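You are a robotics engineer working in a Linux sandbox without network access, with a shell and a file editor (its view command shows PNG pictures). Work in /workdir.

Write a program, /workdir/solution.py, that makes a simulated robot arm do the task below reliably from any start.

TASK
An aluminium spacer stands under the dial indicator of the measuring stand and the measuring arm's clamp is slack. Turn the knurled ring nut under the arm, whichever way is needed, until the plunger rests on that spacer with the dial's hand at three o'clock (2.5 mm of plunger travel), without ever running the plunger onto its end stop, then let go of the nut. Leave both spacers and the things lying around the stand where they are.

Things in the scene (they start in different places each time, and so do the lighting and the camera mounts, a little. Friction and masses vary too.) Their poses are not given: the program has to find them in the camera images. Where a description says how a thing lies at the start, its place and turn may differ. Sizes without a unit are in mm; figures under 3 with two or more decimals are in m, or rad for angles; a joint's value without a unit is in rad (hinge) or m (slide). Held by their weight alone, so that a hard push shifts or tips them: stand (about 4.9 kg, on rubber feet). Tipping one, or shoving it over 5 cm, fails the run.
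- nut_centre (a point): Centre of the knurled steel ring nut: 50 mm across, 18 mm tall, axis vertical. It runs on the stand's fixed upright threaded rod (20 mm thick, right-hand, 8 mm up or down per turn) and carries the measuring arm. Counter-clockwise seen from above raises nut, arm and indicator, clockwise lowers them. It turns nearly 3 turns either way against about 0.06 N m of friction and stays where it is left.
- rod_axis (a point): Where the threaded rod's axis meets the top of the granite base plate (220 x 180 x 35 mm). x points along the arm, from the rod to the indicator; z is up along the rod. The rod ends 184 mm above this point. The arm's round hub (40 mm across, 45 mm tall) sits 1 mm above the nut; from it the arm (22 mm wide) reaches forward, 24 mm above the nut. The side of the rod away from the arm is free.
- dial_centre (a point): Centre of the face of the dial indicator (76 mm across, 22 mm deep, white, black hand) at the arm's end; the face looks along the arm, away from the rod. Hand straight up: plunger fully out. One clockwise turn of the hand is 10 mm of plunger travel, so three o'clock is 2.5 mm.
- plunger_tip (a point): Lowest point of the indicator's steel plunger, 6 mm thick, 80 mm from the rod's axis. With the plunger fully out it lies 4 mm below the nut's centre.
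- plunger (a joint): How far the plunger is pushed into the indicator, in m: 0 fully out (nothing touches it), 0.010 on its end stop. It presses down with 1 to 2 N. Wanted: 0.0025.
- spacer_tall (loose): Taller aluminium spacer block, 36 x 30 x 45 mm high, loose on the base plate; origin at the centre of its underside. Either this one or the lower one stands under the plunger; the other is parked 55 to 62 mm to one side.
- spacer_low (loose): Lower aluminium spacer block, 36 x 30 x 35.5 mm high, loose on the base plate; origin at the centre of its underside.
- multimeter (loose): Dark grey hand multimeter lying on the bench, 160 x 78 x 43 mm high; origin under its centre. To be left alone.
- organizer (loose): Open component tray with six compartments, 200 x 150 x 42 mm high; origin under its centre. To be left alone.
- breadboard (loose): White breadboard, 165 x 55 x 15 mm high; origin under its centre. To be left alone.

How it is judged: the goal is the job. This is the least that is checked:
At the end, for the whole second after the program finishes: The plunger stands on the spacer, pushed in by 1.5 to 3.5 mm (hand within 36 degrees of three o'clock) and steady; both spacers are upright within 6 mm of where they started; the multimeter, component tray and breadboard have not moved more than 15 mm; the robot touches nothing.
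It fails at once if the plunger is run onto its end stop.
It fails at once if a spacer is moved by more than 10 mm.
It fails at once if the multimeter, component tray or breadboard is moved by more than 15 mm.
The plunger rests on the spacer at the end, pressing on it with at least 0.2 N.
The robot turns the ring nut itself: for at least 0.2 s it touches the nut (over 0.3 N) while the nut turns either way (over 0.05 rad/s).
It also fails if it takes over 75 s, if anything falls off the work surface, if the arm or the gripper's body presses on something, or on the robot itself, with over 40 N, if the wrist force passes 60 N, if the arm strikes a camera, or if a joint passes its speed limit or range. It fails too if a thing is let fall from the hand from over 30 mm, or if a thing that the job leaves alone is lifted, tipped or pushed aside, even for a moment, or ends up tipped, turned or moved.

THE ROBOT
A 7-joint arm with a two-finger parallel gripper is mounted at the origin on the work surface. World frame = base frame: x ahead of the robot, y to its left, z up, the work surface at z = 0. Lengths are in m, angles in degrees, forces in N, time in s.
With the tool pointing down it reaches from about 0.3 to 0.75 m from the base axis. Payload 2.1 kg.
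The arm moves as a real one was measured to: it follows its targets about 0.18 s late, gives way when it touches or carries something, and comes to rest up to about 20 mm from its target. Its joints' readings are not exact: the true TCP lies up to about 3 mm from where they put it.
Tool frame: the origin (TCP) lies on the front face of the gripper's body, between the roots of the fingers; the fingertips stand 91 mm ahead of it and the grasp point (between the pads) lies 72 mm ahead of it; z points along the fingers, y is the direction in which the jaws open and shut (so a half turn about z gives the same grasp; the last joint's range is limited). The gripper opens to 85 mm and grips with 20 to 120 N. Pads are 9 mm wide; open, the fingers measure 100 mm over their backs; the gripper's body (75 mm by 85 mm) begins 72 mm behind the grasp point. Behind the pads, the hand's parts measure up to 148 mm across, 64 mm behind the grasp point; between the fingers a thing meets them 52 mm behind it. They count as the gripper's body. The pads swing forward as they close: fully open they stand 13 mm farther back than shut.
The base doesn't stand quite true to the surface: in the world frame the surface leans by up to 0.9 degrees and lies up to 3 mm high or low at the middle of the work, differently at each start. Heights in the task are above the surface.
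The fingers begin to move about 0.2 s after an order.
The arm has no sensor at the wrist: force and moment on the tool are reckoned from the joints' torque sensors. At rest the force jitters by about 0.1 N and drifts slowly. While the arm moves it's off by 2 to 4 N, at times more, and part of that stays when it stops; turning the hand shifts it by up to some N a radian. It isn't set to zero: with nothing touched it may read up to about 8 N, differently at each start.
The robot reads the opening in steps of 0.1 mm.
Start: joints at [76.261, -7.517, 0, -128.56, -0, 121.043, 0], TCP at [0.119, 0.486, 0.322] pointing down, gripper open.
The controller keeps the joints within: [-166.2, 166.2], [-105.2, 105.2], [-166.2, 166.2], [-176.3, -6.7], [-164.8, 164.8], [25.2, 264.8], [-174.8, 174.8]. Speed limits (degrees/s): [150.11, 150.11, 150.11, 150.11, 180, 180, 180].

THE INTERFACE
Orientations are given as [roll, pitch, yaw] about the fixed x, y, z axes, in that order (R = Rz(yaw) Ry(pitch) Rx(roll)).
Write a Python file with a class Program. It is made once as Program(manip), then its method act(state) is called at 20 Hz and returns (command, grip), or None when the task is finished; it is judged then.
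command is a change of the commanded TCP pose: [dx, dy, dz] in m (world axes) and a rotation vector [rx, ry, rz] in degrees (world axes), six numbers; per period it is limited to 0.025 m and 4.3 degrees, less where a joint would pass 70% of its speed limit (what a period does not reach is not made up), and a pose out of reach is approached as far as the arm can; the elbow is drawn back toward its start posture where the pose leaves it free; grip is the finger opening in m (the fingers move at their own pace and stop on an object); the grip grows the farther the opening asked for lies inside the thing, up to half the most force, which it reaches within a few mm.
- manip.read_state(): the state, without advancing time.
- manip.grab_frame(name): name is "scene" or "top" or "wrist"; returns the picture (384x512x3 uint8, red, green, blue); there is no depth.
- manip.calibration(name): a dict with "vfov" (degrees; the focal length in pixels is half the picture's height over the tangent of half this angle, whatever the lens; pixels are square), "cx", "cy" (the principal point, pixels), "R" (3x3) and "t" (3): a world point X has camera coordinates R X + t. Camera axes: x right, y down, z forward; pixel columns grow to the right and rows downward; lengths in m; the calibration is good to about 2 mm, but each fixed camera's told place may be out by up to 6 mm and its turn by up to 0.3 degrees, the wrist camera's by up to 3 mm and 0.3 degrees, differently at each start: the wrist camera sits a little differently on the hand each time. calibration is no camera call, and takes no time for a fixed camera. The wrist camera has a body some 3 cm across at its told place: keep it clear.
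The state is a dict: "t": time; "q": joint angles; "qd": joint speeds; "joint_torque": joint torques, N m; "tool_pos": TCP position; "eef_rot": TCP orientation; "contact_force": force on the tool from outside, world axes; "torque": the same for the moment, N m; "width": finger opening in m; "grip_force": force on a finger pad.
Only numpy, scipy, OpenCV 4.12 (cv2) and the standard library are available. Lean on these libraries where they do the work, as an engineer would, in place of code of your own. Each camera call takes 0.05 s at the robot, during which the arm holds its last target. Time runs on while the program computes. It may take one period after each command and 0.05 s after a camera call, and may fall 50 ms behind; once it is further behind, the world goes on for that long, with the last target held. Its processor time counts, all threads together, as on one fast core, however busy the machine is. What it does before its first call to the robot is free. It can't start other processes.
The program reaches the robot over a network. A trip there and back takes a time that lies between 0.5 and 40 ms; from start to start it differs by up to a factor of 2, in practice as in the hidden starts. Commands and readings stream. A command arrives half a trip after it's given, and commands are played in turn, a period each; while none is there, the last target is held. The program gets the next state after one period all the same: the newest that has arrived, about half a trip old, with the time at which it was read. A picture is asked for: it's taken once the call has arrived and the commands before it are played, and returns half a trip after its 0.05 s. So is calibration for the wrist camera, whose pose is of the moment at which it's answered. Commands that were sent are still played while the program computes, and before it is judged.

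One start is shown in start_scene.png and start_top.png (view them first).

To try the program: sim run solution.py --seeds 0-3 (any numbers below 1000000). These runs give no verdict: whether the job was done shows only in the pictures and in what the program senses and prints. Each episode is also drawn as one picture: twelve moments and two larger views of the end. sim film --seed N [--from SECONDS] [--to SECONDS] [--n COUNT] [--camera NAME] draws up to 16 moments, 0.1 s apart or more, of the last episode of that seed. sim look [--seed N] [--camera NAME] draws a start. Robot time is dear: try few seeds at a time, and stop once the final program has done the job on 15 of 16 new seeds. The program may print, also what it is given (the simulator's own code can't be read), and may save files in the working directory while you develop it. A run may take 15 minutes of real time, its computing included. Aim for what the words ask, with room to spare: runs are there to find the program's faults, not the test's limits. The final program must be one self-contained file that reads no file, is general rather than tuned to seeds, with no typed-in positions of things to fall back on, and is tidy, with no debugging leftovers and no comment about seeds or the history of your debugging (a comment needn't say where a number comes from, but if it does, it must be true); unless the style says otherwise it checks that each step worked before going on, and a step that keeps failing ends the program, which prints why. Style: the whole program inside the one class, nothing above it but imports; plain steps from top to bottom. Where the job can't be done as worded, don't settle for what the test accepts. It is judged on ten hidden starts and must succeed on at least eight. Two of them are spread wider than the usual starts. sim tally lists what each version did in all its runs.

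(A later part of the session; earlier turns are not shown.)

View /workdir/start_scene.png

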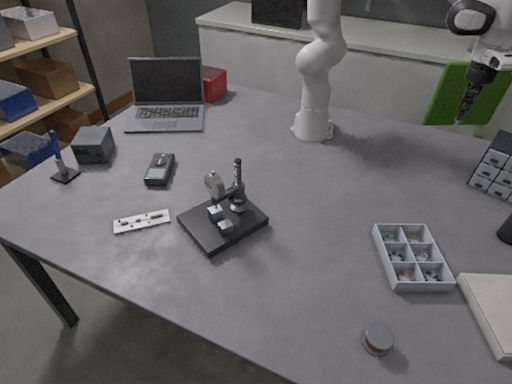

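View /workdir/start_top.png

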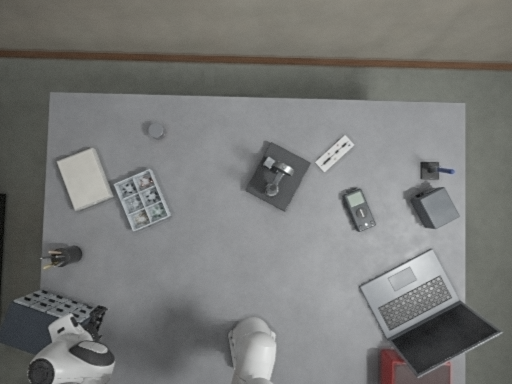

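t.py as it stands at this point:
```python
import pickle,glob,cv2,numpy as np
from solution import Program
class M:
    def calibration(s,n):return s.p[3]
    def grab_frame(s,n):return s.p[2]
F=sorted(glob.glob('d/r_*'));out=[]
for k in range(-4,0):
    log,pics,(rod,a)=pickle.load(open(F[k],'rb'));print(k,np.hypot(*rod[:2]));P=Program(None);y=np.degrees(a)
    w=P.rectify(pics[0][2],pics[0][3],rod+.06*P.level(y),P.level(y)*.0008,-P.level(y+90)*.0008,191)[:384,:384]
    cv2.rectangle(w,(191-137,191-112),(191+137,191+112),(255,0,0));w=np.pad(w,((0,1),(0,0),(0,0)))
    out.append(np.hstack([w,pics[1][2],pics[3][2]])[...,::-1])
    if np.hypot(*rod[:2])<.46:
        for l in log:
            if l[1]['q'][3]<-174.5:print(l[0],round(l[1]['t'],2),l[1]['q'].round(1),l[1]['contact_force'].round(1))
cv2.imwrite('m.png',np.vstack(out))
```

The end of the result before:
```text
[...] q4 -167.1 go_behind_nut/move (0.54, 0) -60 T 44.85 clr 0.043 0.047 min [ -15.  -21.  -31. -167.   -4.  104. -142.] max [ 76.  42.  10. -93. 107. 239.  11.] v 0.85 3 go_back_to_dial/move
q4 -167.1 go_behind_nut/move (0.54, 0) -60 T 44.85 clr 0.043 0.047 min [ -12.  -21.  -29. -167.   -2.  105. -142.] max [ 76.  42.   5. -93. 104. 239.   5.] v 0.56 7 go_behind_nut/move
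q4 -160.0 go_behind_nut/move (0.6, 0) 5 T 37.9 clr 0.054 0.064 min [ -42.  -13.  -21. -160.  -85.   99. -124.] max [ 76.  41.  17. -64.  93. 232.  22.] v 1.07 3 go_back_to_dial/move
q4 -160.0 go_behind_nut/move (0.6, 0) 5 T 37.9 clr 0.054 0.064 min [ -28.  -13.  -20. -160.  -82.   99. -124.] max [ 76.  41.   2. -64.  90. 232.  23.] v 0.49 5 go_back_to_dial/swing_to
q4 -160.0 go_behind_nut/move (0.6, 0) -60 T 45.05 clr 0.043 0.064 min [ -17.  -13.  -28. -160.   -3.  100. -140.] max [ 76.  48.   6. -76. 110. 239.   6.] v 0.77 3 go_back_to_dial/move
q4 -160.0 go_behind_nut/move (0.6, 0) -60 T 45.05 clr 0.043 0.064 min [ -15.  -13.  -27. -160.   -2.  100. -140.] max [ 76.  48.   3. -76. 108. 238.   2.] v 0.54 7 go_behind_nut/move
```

```bash
cd /workdir; sed -i "s/Q.min(0).round()/Q.min(0).round(1)/" wrap.txt; cat >> wrap.txt <<'E'
    def follow(s,poses):
        u=s.force;m=0
        for c in super().follow(poses):
            yield c
            u=u+.03*(s.force-u);m=max(m,np.linalg.norm(s.force-u))
        if m>9:print('free force %.1f'%m,s.tag,s.state['t'])
E
cat solution.py wrap.txt > dbg.py; sim run dbg.py --seeds 36,65,12,82
```

```text
seed 36: ran (58.63 s, 1.73 s of it while the program computed)
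  peaks (forces smoothed over 0.04 s; joint_speed as a share of its limit): {'wrist_N': 10.8, 'joint_speed': 0.55}
  printed:
    plate 1.24 r 0.448 beta 9 rel -8
    4.0 hand (np.float64(-1.0), 0.5)
    4.5 hand (np.float64(-0.8), 0.5)
    10.1 travel -0.02 h 42.25 rise -5.25 [ 1.7  5.5 41.7]
    16.1 stroke -79 did -77.5 F 9 w 47.4 [ 1.8  1.4 -0.5] [ 2.1  3.2 40. ]
    24.1 stroke -79 did -78.0 F 10 w 47.1 [-0.3 -0.8  2.6] [ 1.6  3.4 38.2]
    32.2 stroke -81 did -79.5 F 9 w 47.1 [-0.2 -0.5  2.5] [ 1.6  3.5 36.4]
    39.8 hand (np.float64(111.0), 0.5)
    40.2 hand (np.float64(110.7), 0.5)
    45.8 travel 3.07 h 36.75 rise 0.57 [ 0.   4.1 36.6]
    49.9 stroke 26 did 24.0 F 7 w 47.1 [0.1 0.4 1.4] [-0.2  1.2 37.1]
    56.5 hand (np.float64(91.0), 0.5)
    57.0 hand (np.float64(90.9), 0.5)
    Done: the dial shows 2.53 mm.
    qmin [ -36.1  -32.5  -29.1 -174.8  -65.9   91.4 -128.5] qmax [ 76.  33.  32. -81.  84. 252.  17.] err 17 go_back_to_dial/move
seed 65: ran (40.12 s, 1.33 s of it while the program computed)
  peaks (forces smoothed over 0.04 s; joint_speed as a share of its limit): {'wrist_N': 9.5, 'joint_speed': 0.64}
  printed:
    plate 1.04 r 0.451 beta 15 rel -37
    4.1 hand (np.float64(247.2), -24.0)
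    4.6 hand (np.float64(247.4), -24.0)
    10.1 travel 6.87 h 42.25 rise 4.37 [-3.1 -3.2 40.5]
    16.8 stroke 66 did 64.2 F 8 w 47.1 [ 0.8 -0.1  0.4] [-0.8 -2.3 41.9]
    24.1 stroke 66 did 65.1 F 10 w 47.1 [0.2 0.5 1.7] [-0.2 -2.1 43.4]
    31.4 stroke 67 did 66.5 F 9 w 47.1 [0.6 0.3 1.7] [-0.  -2.1 44.9]
    38.0 hand (np.float64(87.1), -24.0)
    38.5 hand (np.float64(87.1), -24.0)
    Done: the dial shows 2.42 mm.
    qmin [   4.6  -33.1  -31.9 -175.   -29.1   98.  -134.9] qmax [ 76.  36.  11. -95. 103. 254.  19.] err 14 go_back_to_dial/move
seed 12: ran (55.98 s, 1.39 s of it while the program computed)
  peaks (forces smoothed over 0.04 s; joint_speed as a share of its limit): {'wrist_N': 12.59, 'joint_speed': 0.69}
  printed:
    plate 1.35 r 0.653 beta 18 rel -60
    4.3 hand (np.float64(-0.6), -43.5)
    4.9 hand (np.float64(-0.6), -43.5)
    9.4 travel -0.02 h 44.00 rise -7.00 [-2.5  1.2 42.8]
    14.5 stroke -53 did -52.2 F 11 w 47.1 [ 2.7  0.8 -2.3] [ 0.8  4.4 41.7]
    20.9 stroke -53 did -52.4 F 11 w 47.2 [ 2.9  0.9 -2.2] [ 2.9  2.9 40.6]
    27.2 stroke -53 did -52.1 F 10 w 47.4 [ 2.7  0.6 -2.4] [ 3.8  2.3 39.4]
    33.6 stroke -53 did -52.6 F 10 w 47.4 [ 2.6  0.6 -2.6] [ 4.2  2.1 38.2]
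    39.9 stroke -53 did -52.4 F 9 w 47.4 [ 2.5  0.5 -2.6] [ 4.4  2.  37.1]
    46.3 stroke -53 did -52.9 F 10 w 47.4 [ 2.5  0.5 -2.8] [ 4.6  2.  35.9]
    53.9 hand (np.float64(100.3), -43.5)
    54.3 hand (np.float64(100.1), -43.5)
    Done: the dial shows 2.78 mm.
    qmin [  -6.5   -9.2  -24.7 -150.9  -10.1   97.3 -135.7] qmax [ 76.  58.  24. -58. 114. 245.   9.] err 19 turn_nut/swing_to
seed 82: ran (41.42 s, 1.92 s of it while the program computed)
  peaks (forces smoothed over 0.04 s; joint_speed as a share of its limit): {'wrist_N': 12.08, 'joint_speed': 0.56}
  printed:
    plate 1.21 r 0.643 beta 14 rel -36
    4.3 hand (np.float64(-0.8), -22.0)
    5.0 hand (np.float64(-1.0), -22.0)
    9.9 travel -0.03 h 41.75 rise -4.75 [-1.5  1.6 44. ]
    16.4 stroke -71 did -71.1 F 13 w 47.1 [0.9 1.  0. ] [ 2.4  3.  42.5]
    23.9 stroke -71 did -72.2 F 14 w 47.1 [5.9 2.7 0.2] [ 3.3  2.4 40.9]
    31.4 stroke -70 did -71.6 F 13 w 47.1 [6.1 2.7 0.4] [ 3.5  2.4 39.3]
    39.0 hand (np.float64(90.6), -22.0)
    39.6 hand (np.float64(90.6), -22.0)
    Done: the dial shows 2.52 mm.
    qmin [ -13.    -9.8  -20.2 -151.3  -34.2   99.1 -129.2] qmax [ 76.  55.  16. -55. 107. 241.   7.] err 18 go_back_to_dial/move
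seed 12 drawn, picture: /workdir/pics/film_22_12.png
seed 36 drawn, picture: /workdir/pics/film_22_36.png
seed 65 drawn, picture: /workdir/pics/film_22_65.png
seed 82 drawn, picture: /workdir/pics/film_22_82.png
4 run
```

```bash
cd /workdir; cat solution.py; awk 'length>120' solution.py
```

```text
import cv2
import numpy as np
from scipy.spatial.transform import Rotation


class Program:
    """Sets the dial indicator to 2.5 mm by turning the stand's ring nut.

    The dial faces away from the robot and the nut is free only on the robot's
    side, so the hand goes back and forth: read the dial with the wrist camera,
    ratchet the nut with a slanted grip, read the dial again.

    A pose is [x, y, z, heading, tilt, side, spin]: the TCP in m, then in degrees
    the heading, the tool's tilt from straight down toward that heading, its tilt
    to the side, and its spin about the fingers.
    """

    # The stand, in m.
    PLATE_HALF = (0.110, 0.090)
    PLATE_TOP = 0.035
    ROD_BEHIND_CENTRE = 0.060
    DIAL_AHEAD_OF_ROD = 0.091
    DIAL_ABOVE_PLATE = 0.140
    SPACERS = (0.045, 0.0355)
    TIP_BELOW_NUT = 0.004
    NUT_RADIUS = 0.025
    NUT_GROOVES = 44
    PITCH = 0.008
    DIAL_TURN = 0.010

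    # The job, in m and s.
    WANTED = 0.0025
    CLOSE_ENOUGH = 0.0004
    BLIND_DROP = 0.008      # cannot reach the end stop from a plunger that is fully out
    TIME_LIMIT = 73.0
    DIAL_TRIP_TIME = 8.5

    # The hand, in m and degrees.
    TILT = 52.0             # keeps the gripper's body clear of the hub and the rod
    GRASP_DEPTH = 0.077
    WIDE, OPEN, SHUT = 0.085, 0.076, 0.046
    SWING_SPEED, TILT_SPEED, SPIN_SPEED = 38.0, 27.0, 68.0
    UP = np.array([0.0, 0.0, 1.0])

    class Stop(Exception):
        """A step failed and the job cannot go on."""

    def __init__(self, manip):
        cv2.setNumThreads(1)
        self.manip = manip
        self.grip = self.WIDE
        self.steps = self.run()

    def act(self, state):
        self.state = state
        self.pos = np.array(state["tool_pos"])
        self.rot = Rotation.from_euler("xyz", state["eef_rot"], degrees=True)
        self.force = np.array(state["contact_force"])
        try:
            return next(self.steps), self.grip
        except StopIteration:
            return None
        except self.Stop as reason:
            print(f"Stopped at {state['t']:.1f} s: {reason}")
            return None

    # ------------------------------------------------------------------ the job

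    def run(self):
        self.targets = [np.r_[self.pos, self.state["eef_rot"][2], 0, 0, 0]] * 5
        yield from self.locate_stand()
        yield from self.go_to_dial()
        travel = yield from self.read_dial()

        while abs(travel - self.WANTED) > self.CLOSE_ENOUGH:
            if self.time_left() < 14:
                raise self.Stop(f"no time left to correct a reading of {travel * 1000:.2f} mm")
            yield from self.go_behind_nut()
            nut_height = yield from self.locate_nut()
            rise = self.rise_needed(travel, nut_height)
            yield from self.turn_nut(360 * rise / self.PITCH)
            if self.time_left() < self.DIAL_TRIP_TIME:
                yield from self.back_off()
                raise self.Stop("the nut is turned and let go, but there is no time to check the dial")
            yield from self.go_back_to_dial()
            travel = yield from self.read_dial()

        print(f"Done: the dial shows {travel * 1000:.2f} mm.")

    def time_left(self):
        return self.TIME_LIMIT - self.state["t"]

    def rise_needed(self, travel, nut_height):
        """How far the nut has to go up, in m; negative is down."""
        if travel > 0.0003:
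            return travel - self.WANTED
        # The plunger hangs free: head for the tallest spacer that fits under it.
        tip = nut_height - self.TIP_BELOW_NUT
        gap = next((tip - top for top in self.SPACERS if tip > top - 0.001), 0.0)
        return -min(max(gap, 0.0) + self.WANTED, self.BLIND_DROP)

    def locate_stand(self):
        for _ in range(3):
            score, centre, yaw = self.fit_plate(*self.look("top"))
            if score > 0.5:
                break
            yield from self.hold(0.2)
        else:
            raise self.Stop("the stand's plate was not found in the top picture")
        ahead = self.DIAL_AHEAD_OF_ROD - self.ROD_BEHIND_CENTRE
        self.place_stand(centre + ahead * self.level(yaw) + self.DIAL_ABOVE_PLATE * self.UP, yaw)

    def place_stand(self, dial, yaw):
        """Takes the dial's centre and facing as known, and plans the work on the nut from them."""
        self.dial, self.yaw = dial, yaw
        self.rod = np.r_[(dial - self.DIAL_AHEAD_OF_ROD * self.level(yaw))[:2], self.PLATE_TOP]
        self.nut = self.rod + (np.mean(self.SPACERS) + self.TIP_BELOW_NUT) * self.UP
        self.bearing = self.heading_of(self.rod)

        # Near the base the elbow cannot fold far enough for the hand to keep its full distance.
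        self.room = np.interp(np.linalg.norm(self.rod[:2]), [0.45, 0.58], [0, 1])
        self.stand_off = 0.004 + 0.056 * self.room
        self.swing_off = min(0.022, self.stand_off + 0.002)

        # The headings that are within reach and keep the fingers off the measuring arm.
        self.swing = (max(self.bearing - 60, yaw - 58), min(self.bearing + 50, yaw + 58))
        if self.swing[1] - self.swing[0] < 20:
            raise self.Stop("the free side of the nut is out of reach")

    def go_to_dial(self):
        start, view = self.targets[-1], self.dial_view()
        above = view + [0, 0, 0.05, 0, 0, 0, 0]
        halfway = (start + above) / 2
        halfway[:3] = 0.55 * self.level(halfway[3]) + 0.40 * self.UP
        yield from self.move([halfway, above, view])

    def read_dial(self):
        """The plunger's travel in m, from two pictures that agree. Also refines the stand's place."""
        angles = []
        yield from self.hold(0.4)
        for _ in range(6):
            found = self.fit_dial(*self.look("wrist"))
            if found is not None:
                angle, centre, yaw = found
                self.place_stand(centre, yaw)
                if any(abs(angle - earlier) < 5 for earlier in angles):
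                    return angle / 360 * self.DIAL_TURN
                angles.append(angle)
            yield from self.hold(0.1)
        raise self.Stop("the dial could not be read")

    def crossing(self):
        """Poses over the rod and down behind it. The tool is tilted out in the
        arm's own plane, where the wrist passes its straight posture without flipping."""
        def pose(behind, above, tilt, spin):
            return np.r_[self.rod - behind * self.level(self.bearing) + above * self.UP, self.bearing, tilt, 0, spin]

        return [pose(-0.02, 0.355, 5, -70),
                pose(0.072 + 0.024 * self.room, 0.30, 4 + 8 * self.room, -20),
                pose(0.064 + 0.038 * self.room, 0.105 + 0.085 * self.room, 16 + 14 * self.room, 0),
                self.grasp_pose(self.bearing, self.stand_off)]

    def go_behind_nut(self):
        self.grip = self.WIDE
        yield from self.move(self.crossing(), speeds=[0.28, 0.28, 0.20, 0.12])

    def go_back_to_dial(self):
        self.grip = self.WIDE
        yield from self.swing_to(self.bearing, self.stand_off)
        yield from self.move(self.crossing()[-2::-1] + [self.dial_view()], speeds=[0.12, 0.20, 0.28, 0.28])

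    def locate_nut(self):
        """Updates the nut's place and returns its height above the plate."""
        for _ in range(4):
            yield from self.hold(0.5)
            found = self.fit_nut(*self.look("wrist"))
            if found is not None:
                self.nut, height = found
                return height
        raise self.Stop("the nut was not found in the wrist picture")

    def turn_nut(self, angle):
        """Turns the nut by angle (counter-clockwise positive) in equal strokes."""
        low, high = self.swing
        misses = 0
        while abs(angle) > 6:
            stroke = angle / max(1, np.ceil(abs(angle) / (high - low) - 0.1))
            if self.time_left() < 7 + 2 * abs(stroke) / self.SWING_SPEED:
                yield from self.back_off()
                raise self.Stop(f"out of time with {abs(angle):.0f} degrees of the nut still to turn")
            yield from self.swing_to((low + high - stroke) / 2, 0.0)
            turned = 0.0
            if (yield from self.take_hold()):
                turned = yield from self.stroke(stroke)
            yield from self.let_go()
            angle -= turned
            misses += turned / stroke < 0.5
            if misses == 3:
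                yield from self.back_off()
                raise self.Stop("three strokes failed to grip or turn the nut")

    def take_hold(self):
        """Closes on the nut; says whether the nut is between the pads."""
        yield from self.hold(0.3)
        for _ in range(30):
            error = self.rot.inv().apply(self.pos - self.targets[-1][:3])
            if np.all(abs(error) < [0.003, 0.004, 0.006]):
                break
            yield self.command(self.targets[-1])
        self.free_force = self.force
        self.grip = self.SHUT
        for _ in range(24):
            yield self.command(self.targets[-1], on_nut=True)
            if self.state["grip_force"] > 15:
                break
        yield from self.centre_on_nut()
        return self.holding()

    def holding(self):
        return self.state["grip_force"] > 10 and abs(self.state["width"] - 2 * self.NUT_RADIUS) < 0.005

    def centre_on_nut(self):
        """The closed jaws centre the hand on the nut: move the estimate and the target with it."""
        if self.holding():
            jaws = self.rot.apply([0, 1, 0])
            centre = self.pos + self.rot.apply([0, 0, self.GRASP_DEPTH])
            self.nut = self.nut + jaws * (jaws @ (centre - self.nut))
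        yield self.command(self.grasp_pose(self.targets[-1][3], 0.0), on_nut=True)

    def stroke(self, angle):
        """Swings the gripped nut about the rod; returns how far it went."""
        first, before = self.targets[-1][3], self.jaw_heading()
        base = self.nut
        for (turned,) in self.ramp([[0.0], [angle]], [abs(angle) / self.SWING_SPEED]):
            self.nut = base + self.UP * self.PITCH * turned / 360
            yield self.command(self.grasp_pose(first + turned, 0.0), on_nut=True)
            if np.linalg.norm(self.force - self.free_force) > 30 or not self.holding():
                print("A stroke was cut short: the grip was lost or the force rose.")
                break
        for _ in range(6):
            yield self.command(self.targets[-1], on_nut=True)
        yield from self.centre_on_nut()
        return (self.jaw_heading() - before + 180) % 360 - 180

    def let_go(self):
        self.grip = self.OPEN
        for _ in range(30):
            yield self.command(self.targets[-1], on_nut=True)
            if self.state["width"] > 0.062:
                return
        raise self.Stop("the fingers did not open")

    def back_off(self):
        yield from self.swing_to(self.targets[-1][3], max(self.stand_off, 0.015))
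        yield from self.hold(0.3)

    # -------------------------------------------------------------------- poses

    @staticmethod
    def level(heading):
        return np.array([np.cos(np.radians(heading)), np.sin(np.radians(heading)), 0.0])

    @staticmethod
    def heading_of(vector):
        return np.degrees(np.arctan2(vector[1], vector[0]))

    @staticmethod
    def attitude(pose):
        heading, tilt, side, spin = pose[3:]
        return (Rotation.from_euler("z", heading, degrees=True)
                * Rotation.from_euler("YXZ", [-tilt, 180 + side, spin], degrees=True))

    def jaw_heading(self):
        return self.heading_of(self.rot.apply([0, 1, 0]))

    def grasp_pose(self, heading, off):
        """The slanted grip on the nut, drawn back along the fingers by off."""
        pose = np.array([0, 0, 0, heading, self.TILT, 0, 0])
        pose[:3] = self.nut - self.attitude(pose).apply([0, 0, self.GRASP_DEPTH + off])
        return pose

    def dial_view(self):
        """The most frontal view of the dial within reach, seen between the fingers."""
        camera_on_hand = np.array([-0.080, 0.015, -0.081])
        sight_to_hand = Rotation.from_euler("xy", [-6, -30], degrees=True)
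        shoulder, tcp_to_last_joint, wrist_offset, reach = 0.333 * self.UP, 0.208, 0.088, 0.688
        bearing = self.heading_of(self.dial)
        spin = Rotation.from_euler("z", max(0, self.yaw - bearing + 55), degrees=True)  # spares joint 7
        for elevation in range(52, 73, 2):
            sight = Rotation.from_euler("xyz", [180, elevation - 90, self.yaw + 180], degrees=True)
            hand = sight * spin * sight_to_hand
            tcp = self.dial - sight.apply([0, 0, 0.28]) - hand.apply(camera_on_hand)
            fingers = hand.apply([0, 0, 1])
            wrist = tcp - tcp_to_last_joint * fingers - shoulder
            across = wrist - fingers * (wrist @ fingers)
            if np.linalg.norm(wrist - wrist_offset * across / np.linalg.norm(across)) < reach:
                break
        down = Rotation.from_euler("xz", [180, bearing], degrees=True)
        return np.r_[tcp, bearing, (down.inv() * hand).as_euler("YXZ", degrees=True)]

    # ------------------------------------------------------------------- motion

    def command(self, pose, on_nut=False):
        """One period's step to pose. In free air the arm's sag and friction are
        integrated away; on the nut the hand gives way to the force instead."""
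        last, due = self.targets[-1], self.targets[-5]
        self.targets = self.targets[1:] + [pose]
        shift = pose[:3] - last[:3]
        turn = (self.attitude(pose) * self.attitude(last).inv()).as_rotvec(degrees=True)
        if on_nut:
            shift += 0.00008 * (self.force - self.free_force)
        else:
            shift += 0.12 * (due[:3] - self.pos)
            turn += 0.10 * (self.attitude(due) * self.rot.inv()).as_rotvec(degrees=True)
        return np.r_[shift, turn]

    @staticmethod
    def ramp(points, durations):
        """Samples a path of straight legs at 20 Hz, with its ends and corners smoothed."""
        points = np.asarray(points, float)
        times = np.r_[0, np.cumsum(np.maximum(durations, 0.05))] * 20
        window = np.hanning(17)[1:-1]
        ticks = np.arange(1 - len(window), np.ceil(times[-1]) + len(window))
        return np.column_stack([np.convolve(np.interp(ticks, times, column), window / window.sum(), "valid")
                                for column in points.T])

    def follow(self, poses):
        """Runs through poses in free air and stops the job if something is in the way."""
        usual = self.force
        for pose in poses:
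            yield self.command(pose)
            usual = usual + 0.03 * (self.force - usual)
            if np.linalg.norm(self.force - usual) > 20 or np.linalg.norm(self.pos - self.targets[0][:3]) > 0.06:
                raise self.Stop("the arm is blocked or cannot follow its path")

    def hold(self, seconds):
        yield from self.follow([self.targets[-1]] * round(seconds * 20))

    def move(self, poses, speeds=0.28):
        points = np.array([self.targets[-1]] + poses)
        legs = np.diff(points, axis=0)
        durations = np.max([np.linalg.norm(legs[:, :3], axis=1) / speeds,
                            np.linalg.norm(legs[:, 4:6], axis=1) / self.TILT_SPEED,
                            abs(legs[:, 3] - legs[:, 6]) / self.SPIN_SPEED], axis=0)
        yield from self.follow(self.ramp(points, durations))

    def swing_to(self, heading, off):
        """Swings the open hand round the nut, drawn back a little on the way, and ends off short of it."""
        now = self.targets[-1]
        off_now = np.linalg.norm(now[:3] - self.nut) - self.GRASP_DEPTH
        off_between = max(self.swing_off, off)
        points = np.array([[now[3], off_now], [now[3], off_between], [heading, off_between], [heading, off]])
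        legs = np.abs(np.diff(points, axis=0))
        path = self.ramp(points, legs[:, 0] / self.SWING_SPEED + legs[:, 1] / 0.08)
        poses = np.array([self.grasp_pose(*point) for point in path])
        # A new estimate of the nut's place is blended in along the way.
        poses += np.outer(np.linspace(1, 0, len(poses)) ** 2, now - poses[0])
        yield from self.follow(poses)

    # ------------------------------------------------------------------- vision

    def look(self, name):
        """The picture as log brightness, which evens out the lighting, and its camera."""
        camera = self.manip.calibration(name)
        grey = cv2.cvtColor(self.manip.grab_frame(name), cv2.COLOR_RGB2GRAY)
        return np.log(grey.astype(np.float32) + 8), camera

    @staticmethod
    def eye(camera):
        return -np.asarray(camera["R"]).T @ camera["t"]

    @staticmethod
    def pixels(picture, camera, points):
        local = points @ np.asarray(camera["R"]).T + camera["t"]
        focal = picture.shape[0] / 2 / np.tan(np.radians(camera["vfov"]) / 2)
        return (local[..., :2] / local[..., 2:] * focal + [camera["cx"], camera["cy"]]).astype(np.float32)

    def rectify(self, picture, camera, middle, right, down, cells):
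        """A square-on view of a plane, cells pixels each way from middle; right and down span a pixel."""
        corners = cells * np.float32([[-1, -1], [1, -1], [1, 1], [-1, 1]])
        seen = self.pixels(picture, camera, middle + corners @ np.array([right, down]))
        return cv2.warpPerspective(picture, cv2.getPerspectiveTransform(seen, corners + cells),
                                   (2 * cells + 1, 2 * cells + 1), borderMode=cv2.BORDER_REPLICATE)

    def fit_plate(self, picture, camera):
        """Score, centre and yaw of the best dark rectangle of the plate's size on the bench."""
        def edge(outward, lengthwise, size):
            # A shadow beside the plate can be the darker one, so reversed edges count too.
            return cv2.blur(np.maximum(outward, -0.6 * outward) - 0.8 * abs(lengthwise), size)

        cell, cells = 0.01 / 3, 126
        middle = np.array([0.6, 0.0, self.PLATE_TOP])
        nx, ny = (round(half / cell) for half in self.PLATE_HALF)
        fits = []
        for yaw in np.arange(-115.0, 65.0, 1.5):
            along, across = cell * self.level(yaw), cell * self.level(yaw + 90)
            bench = self.rectify(picture, camera, middle, along, across, cells)
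            dx, dy = np.tanh(3 * cv2.Sobel(bench, -1, 1, 0)), np.tanh(3 * cv2.Sobel(bench, -1, 0, 1))
            sides = np.array([np.roll(edge(way * dx, dy, (1, 2 * ny - 1)), -way * nx, 1) for way in (1, -1)]
                             + [np.roll(edge(way * dy, dx, (2 * nx - 1, 1)), -way * ny, 0) for way in (1, -1)])
            _, score, _, (i, j) = cv2.minMaxLoc(sides.mean(0) + sides.min(0))
            fits.append((score, middle + (i - cells) * along + (j - cells) * across, yaw))
        return max(fits, key=lambda fit: fit[0])

    def fit_dial(self, picture, camera):
        """The hand's angle in degrees clockwise from twelve o'clock, the face's centre and its
        yaw, or None. The face is first squared up on its ring of ticks. Sizes on it are in mm."""
        half = 70
        axis = np.arange(-half, half + 1) / 2
        x, y = np.meshgrid(axis, -axis)

        def bar(angle, inner, outer, width):
            along = x * np.sin(np.radians(angle)) + y * np.cos(np.radians(angle))
            across = x * np.cos(np.radians(angle)) - y * np.sin(np.radians(angle))
            inside = np.minimum(np.minimum(along - inner, outer - along), width / 2 - abs(across))
            return np.clip(0.5 + inside, 0, 1).astype(np.float32)

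        ticks = sum(bar(angle, *((29.5, 33.5, 1.2) if angle % 90 else (26.5, 33.5, 2.4)))
                    for angle in range(0, 360, 18))
        ring = (np.hypot(x, y) > 24) & (np.hypot(x, y) < 34)
        ticks = cv2.GaussianBlur(ticks, (0, 0), 1.2)
        pattern = ((ticks - ticks[ring].mean()) * ring)[::2, ::2].astype(np.float32)

        ink = cv2.morphologyEx(picture, cv2.MORPH_BLACKHAT, np.ones((9, 9), np.uint8))
        ink = np.tanh(ink / 0.5)
        eye = self.eye(camera)
        sight = (self.dial - eye) / np.linalg.norm(self.dial - eye)
        cells, fits = 124, []
        for yaw in self.yaw + np.arange(-6, 7, 2):
            right, down = 0.0005 * self.level(yaw + 90), -0.0005 * self.UP
            for ahead in np.arange(-0.018, 0.019, 0.007 * np.hypot(*sight[:2])):
                middle = self.dial + ahead * self.level(self.yaw)
                face = self.rectify(ink, camera, middle, right, down, cells)
                _, score, _, corner = cv2.minMaxLoc(cv2.matchTemplate(face[::2, ::2], pattern, cv2.TM_CCORR))
                corner = 2 * np.array(corner)
                centre = middle + (corner + half - cells) @ np.array([right, down])
                fits.append((score, corner, face, centre, yaw))
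        _, corner, face, centre, yaw = max(fits, key=lambda fit: fit[0])

        warp = np.float32([[1, 0, corner[0]], [0, 1, corner[1]]])
        mask = np.zeros(face.shape, np.uint8)
        mask[corner[1]:corner[1] + len(ring), corner[0]:corner[0] + len(ring)] = ring
        try:
            match, warp = cv2.findTransformECC(ticks, face, warp, cv2.MOTION_AFFINE,
                                               (cv2.TERM_CRITERIA_COUNT, 20, 0), mask, 5)
        except cv2.error:
            return None
        face = cv2.warpAffine(face, warp, ticks.shape, flags=cv2.INTER_LINEAR | cv2.WARP_INVERSE_MAP)

        # The hand stands proud of the face, so from above its pivot seems lower.
        drop = 1.3 * -sight[2] / np.hypot(*sight[:2])
        rays = cv2.warpPolar(face, (48, 720), (half, half + 2 * drop), 48, cv2.INTER_LINEAR)
        darkness = np.roll(rays[:, 16:].mean(1), 180)
        peak = darkness.argmax() + np.arange(-30, 31)
        weight = np.maximum(darkness.take(peak, mode="wrap") - darkness.max() / 2, 0)
        if match < 0.5 or darkness.max() < 0.4:
            return None
        angle = (peak @ weight / weight.sum() / 2 + 8) % 360 - 8
        return angle, eye + (centre - eye) / warp[0, 0], yaw

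    def fit_nut(self, picture, camera):
        """The nut's centre and its height above the plate, or None. The right axis is the
        one about which the knurl unrolls into evenly spaced stripes."""
        sight = self.nut - self.eye(camera)
        sight /= np.linalg.norm(sight)
        side = self.level(self.heading_of(sight) + 90)
        around = np.arange(-66.0, 66.1, 1.5)
        rim = self.NUT_RADIUS * np.array([self.level(self.heading_of(-sight) + angle) for angle in around])
        stripes = np.exp(1j * self.NUT_GROOVES * np.radians(around))

        def unroll(centre, heights):
            seen = self.pixels(picture, camera, centre + rim + heights[:, None, None] * self.UP)
            return cv2.remap(picture, seen, None, cv2.INTER_LINEAR, borderMode=cv2.BORDER_REPLICATE)

        def knurl(centre, heights, rows):
            flat = unroll(centre, heights)
            flat = np.tanh((flat - cv2.blur(flat, (5, 1))) / 0.07)
            band = abs(np.convolve(flat @ stripes, np.ones(rows), "same")) / rows / len(around)
            return band.max(), centre + heights[band.argmax()] * self.UP

        def search(centre, sideways, depths, heights, rows):
            return max((knurl(centre + s * side + d * sight, heights, rows) for s in sideways for d in depths),
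                       key=lambda fit: fit[0])

        _, centre = search(self.nut, np.linspace(-0.02, 0.02, 41), np.linspace(-0.018, 0.018, 10),
                           np.linspace(-0.026, 0.026, 27), 7)
        score, centre = search(centre, np.linspace(-0.001, 0.001, 7), np.linspace(-0.004, 0.004, 9),
                               np.linspace(-0.012, 0.012, 49), 29)

        # The rod's foot flange shows a dark rim, 6 mm high, standing on the plate.
        step = 0.00025
        depths = np.arange(0.020, 0.070, step)
        slope = np.gradient(unroll(centre, -depths)[:, abs(around) < 40], axis=0)
        slope = np.tanh(slope / 0.04).mean(1)
        foot = slope[25:] - slope[:-25]
        if score < 0.22 or foot.max() < 0.6:
            return None
        return centre, depths[25 + foot.argmax()] + step
```

```bash
cd /workdir; python3 - <<'E'
s=open('solution.py').read()
for a,b in [("# The hand, in m and degrees.","# The gripper, in m, degrees and degrees per second."),
("so the hand goes back and forth","so the gripper goes back and forth"),
('"""The hand\'s angle in degrees clockwise from twelve o\'clock, the face\'s centre and its\n        yaw, or None. The face','"""The dial hand\'s angle in degrees clockwise from twelve o\'clock, the face\'s centre and\n        its yaw, or None. The face'),
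("        cell, cells = 0.01 / 3, 126\n","        # The search covers the bench in front of the robot, for stands that face away from it.\n        cell, cells = 0.01 / 3, 126\n"),
("Swings the open hand round the nut, drawn back a little on the way, and ends off short of it.","Swings the open gripper round the nut, a little drawn back, and ends drawn back by off.")]:
    assert a in s,a; s=s.replace(a,b)
open('solution.py','w').write(s)
E
cat > t.py <<'E'
import pickle,glob,cv2,numpy as np
from solution import Program
class M:
    def calibration(s,n):return s.p[3]
    def grab_frame(s,n):return s.p[2]
out=[]
for f in sorted(glob.glob('d/r_*'))[-12:]:
    log,pics,_=pickle.load(open(f,'rb'));m=M();P=Program(m);m.p=pics[0];list(P.locate_stand());W=[]
    for p in (pics[2],pics[-1]):
        W.append(P.rectify(cv2.cvtColor(p[2],cv2.COLOR_RGB2GRAY),p[3],P.rod+.09*P.level(P.yaw)+[0,0,.02],P.level(P.yaw)*.0007,-P.level(P.yaw+90)*.0007,180))
    out.append(np.dstack([W[0],W[0],W[1]]))
cv2.imwrite('m.png',np.vstack([np.hstack(out[i:i+4]) for i in (0,4,8)]))
E
python3 t.py; sim run solution.py --seeds 1000-1003;  sim run solution.py --seeds 1004-1007
```

View /workdir/m.png

```text
seed 1000: ran (39.93 s, 1.4 s of it while the program computed)
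  peaks (forces smoothed over 0.04 s; joint_speed as a share of its limit): {'wrist_N': 11.08, 'joint_speed': 0.55}
  printed:
    Done: the dial shows 2.58 mm.
seed 1001: ran (42.18 s, 1.42 s of it while the program computed)
  peaks (forces smoothed over 0.04 s; joint_speed as a share of its limit): {'wrist_N': 10.87, 'joint_speed': 0.57}
  printed:
    Done: the dial shows 2.86 mm.
seed 1002: ran (10.98 s, 1.04 s of it while the program computed)
  peaks (forces smoothed over 0.04 s; joint_speed as a share of its limit): {'wrist_N': 1.31, 'joint_speed': 0.71}
  printed:
    Stopped at 9.7 s: the arm is blocked or cannot follow its path
seed 1003: ran (43.61 s, 1.57 s of it while the program computed)
  peaks (forces smoothed over 0.04 s; joint_speed as a share of its limit): {'wrist_N': 12.38, 'joint_speed': 0.53}
  printed:
    Done: the dial shows 2.78 mm.
seed 1000 drawn, picture: /workdir/pics/film_26_1000.png
seed 1001 drawn, picture: /workdir/pics/film_26_1001.png
seed 1002 drawn, picture: /workdir/pics/film_26_1002.png
seed 1003 drawn, picture: /workdir/pics/film_26_1003.png
4 run
seed 1004: ran (37.83 s, 1.18 s of it while the program computed)
  peaks (forces smoothed over 0.04 s; joint_speed as a share of its limit): {'wrist_N': 10.38, 'joint_speed': 0.52}
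  printed:
    Done: the dial shows 2.42 mm.
seed 1005: ran (32.29 s, 1.26 s of it while the program computed)
  peaks (forces smoothed over 0.04 s; joint_speed as a share of its limit): {'wrist_N': 13.5, 'joint_speed': 0.49}
  printed:
    Done: the dial shows 2.49 mm.
seed 1006: ran (54.48 s, 1.68 s of it while the program computed)
  peaks (forces smoothed over 0.04 s; joint_speed as a share of its limit): {'wrist_N': 9.54, 'joint_speed': 0.6}
  printed:
    Done: the dial shows 2.42 mm.
seed 1007: ran (31.98 s, 1.22 s of it while the program computed)
  peaks (forces smoothed over 0.04 s; joint_speed as a share of its limit): {'wrist_N': 10.2, 'joint_speed': 0.48}
  printed:
    Done: the dial shows 2.49 mm.
seed 1004 drawn, picture: /workdir/pics/film_30_1004.png
seed 1005 drawn, picture: /workdir/pics/film_30_1005.png
seed 1006 drawn, picture: /workdir/pics/film_30_1006.png
seed 1007 drawn, picture: /workdir/pics/film_30_1007.png
4 run
```

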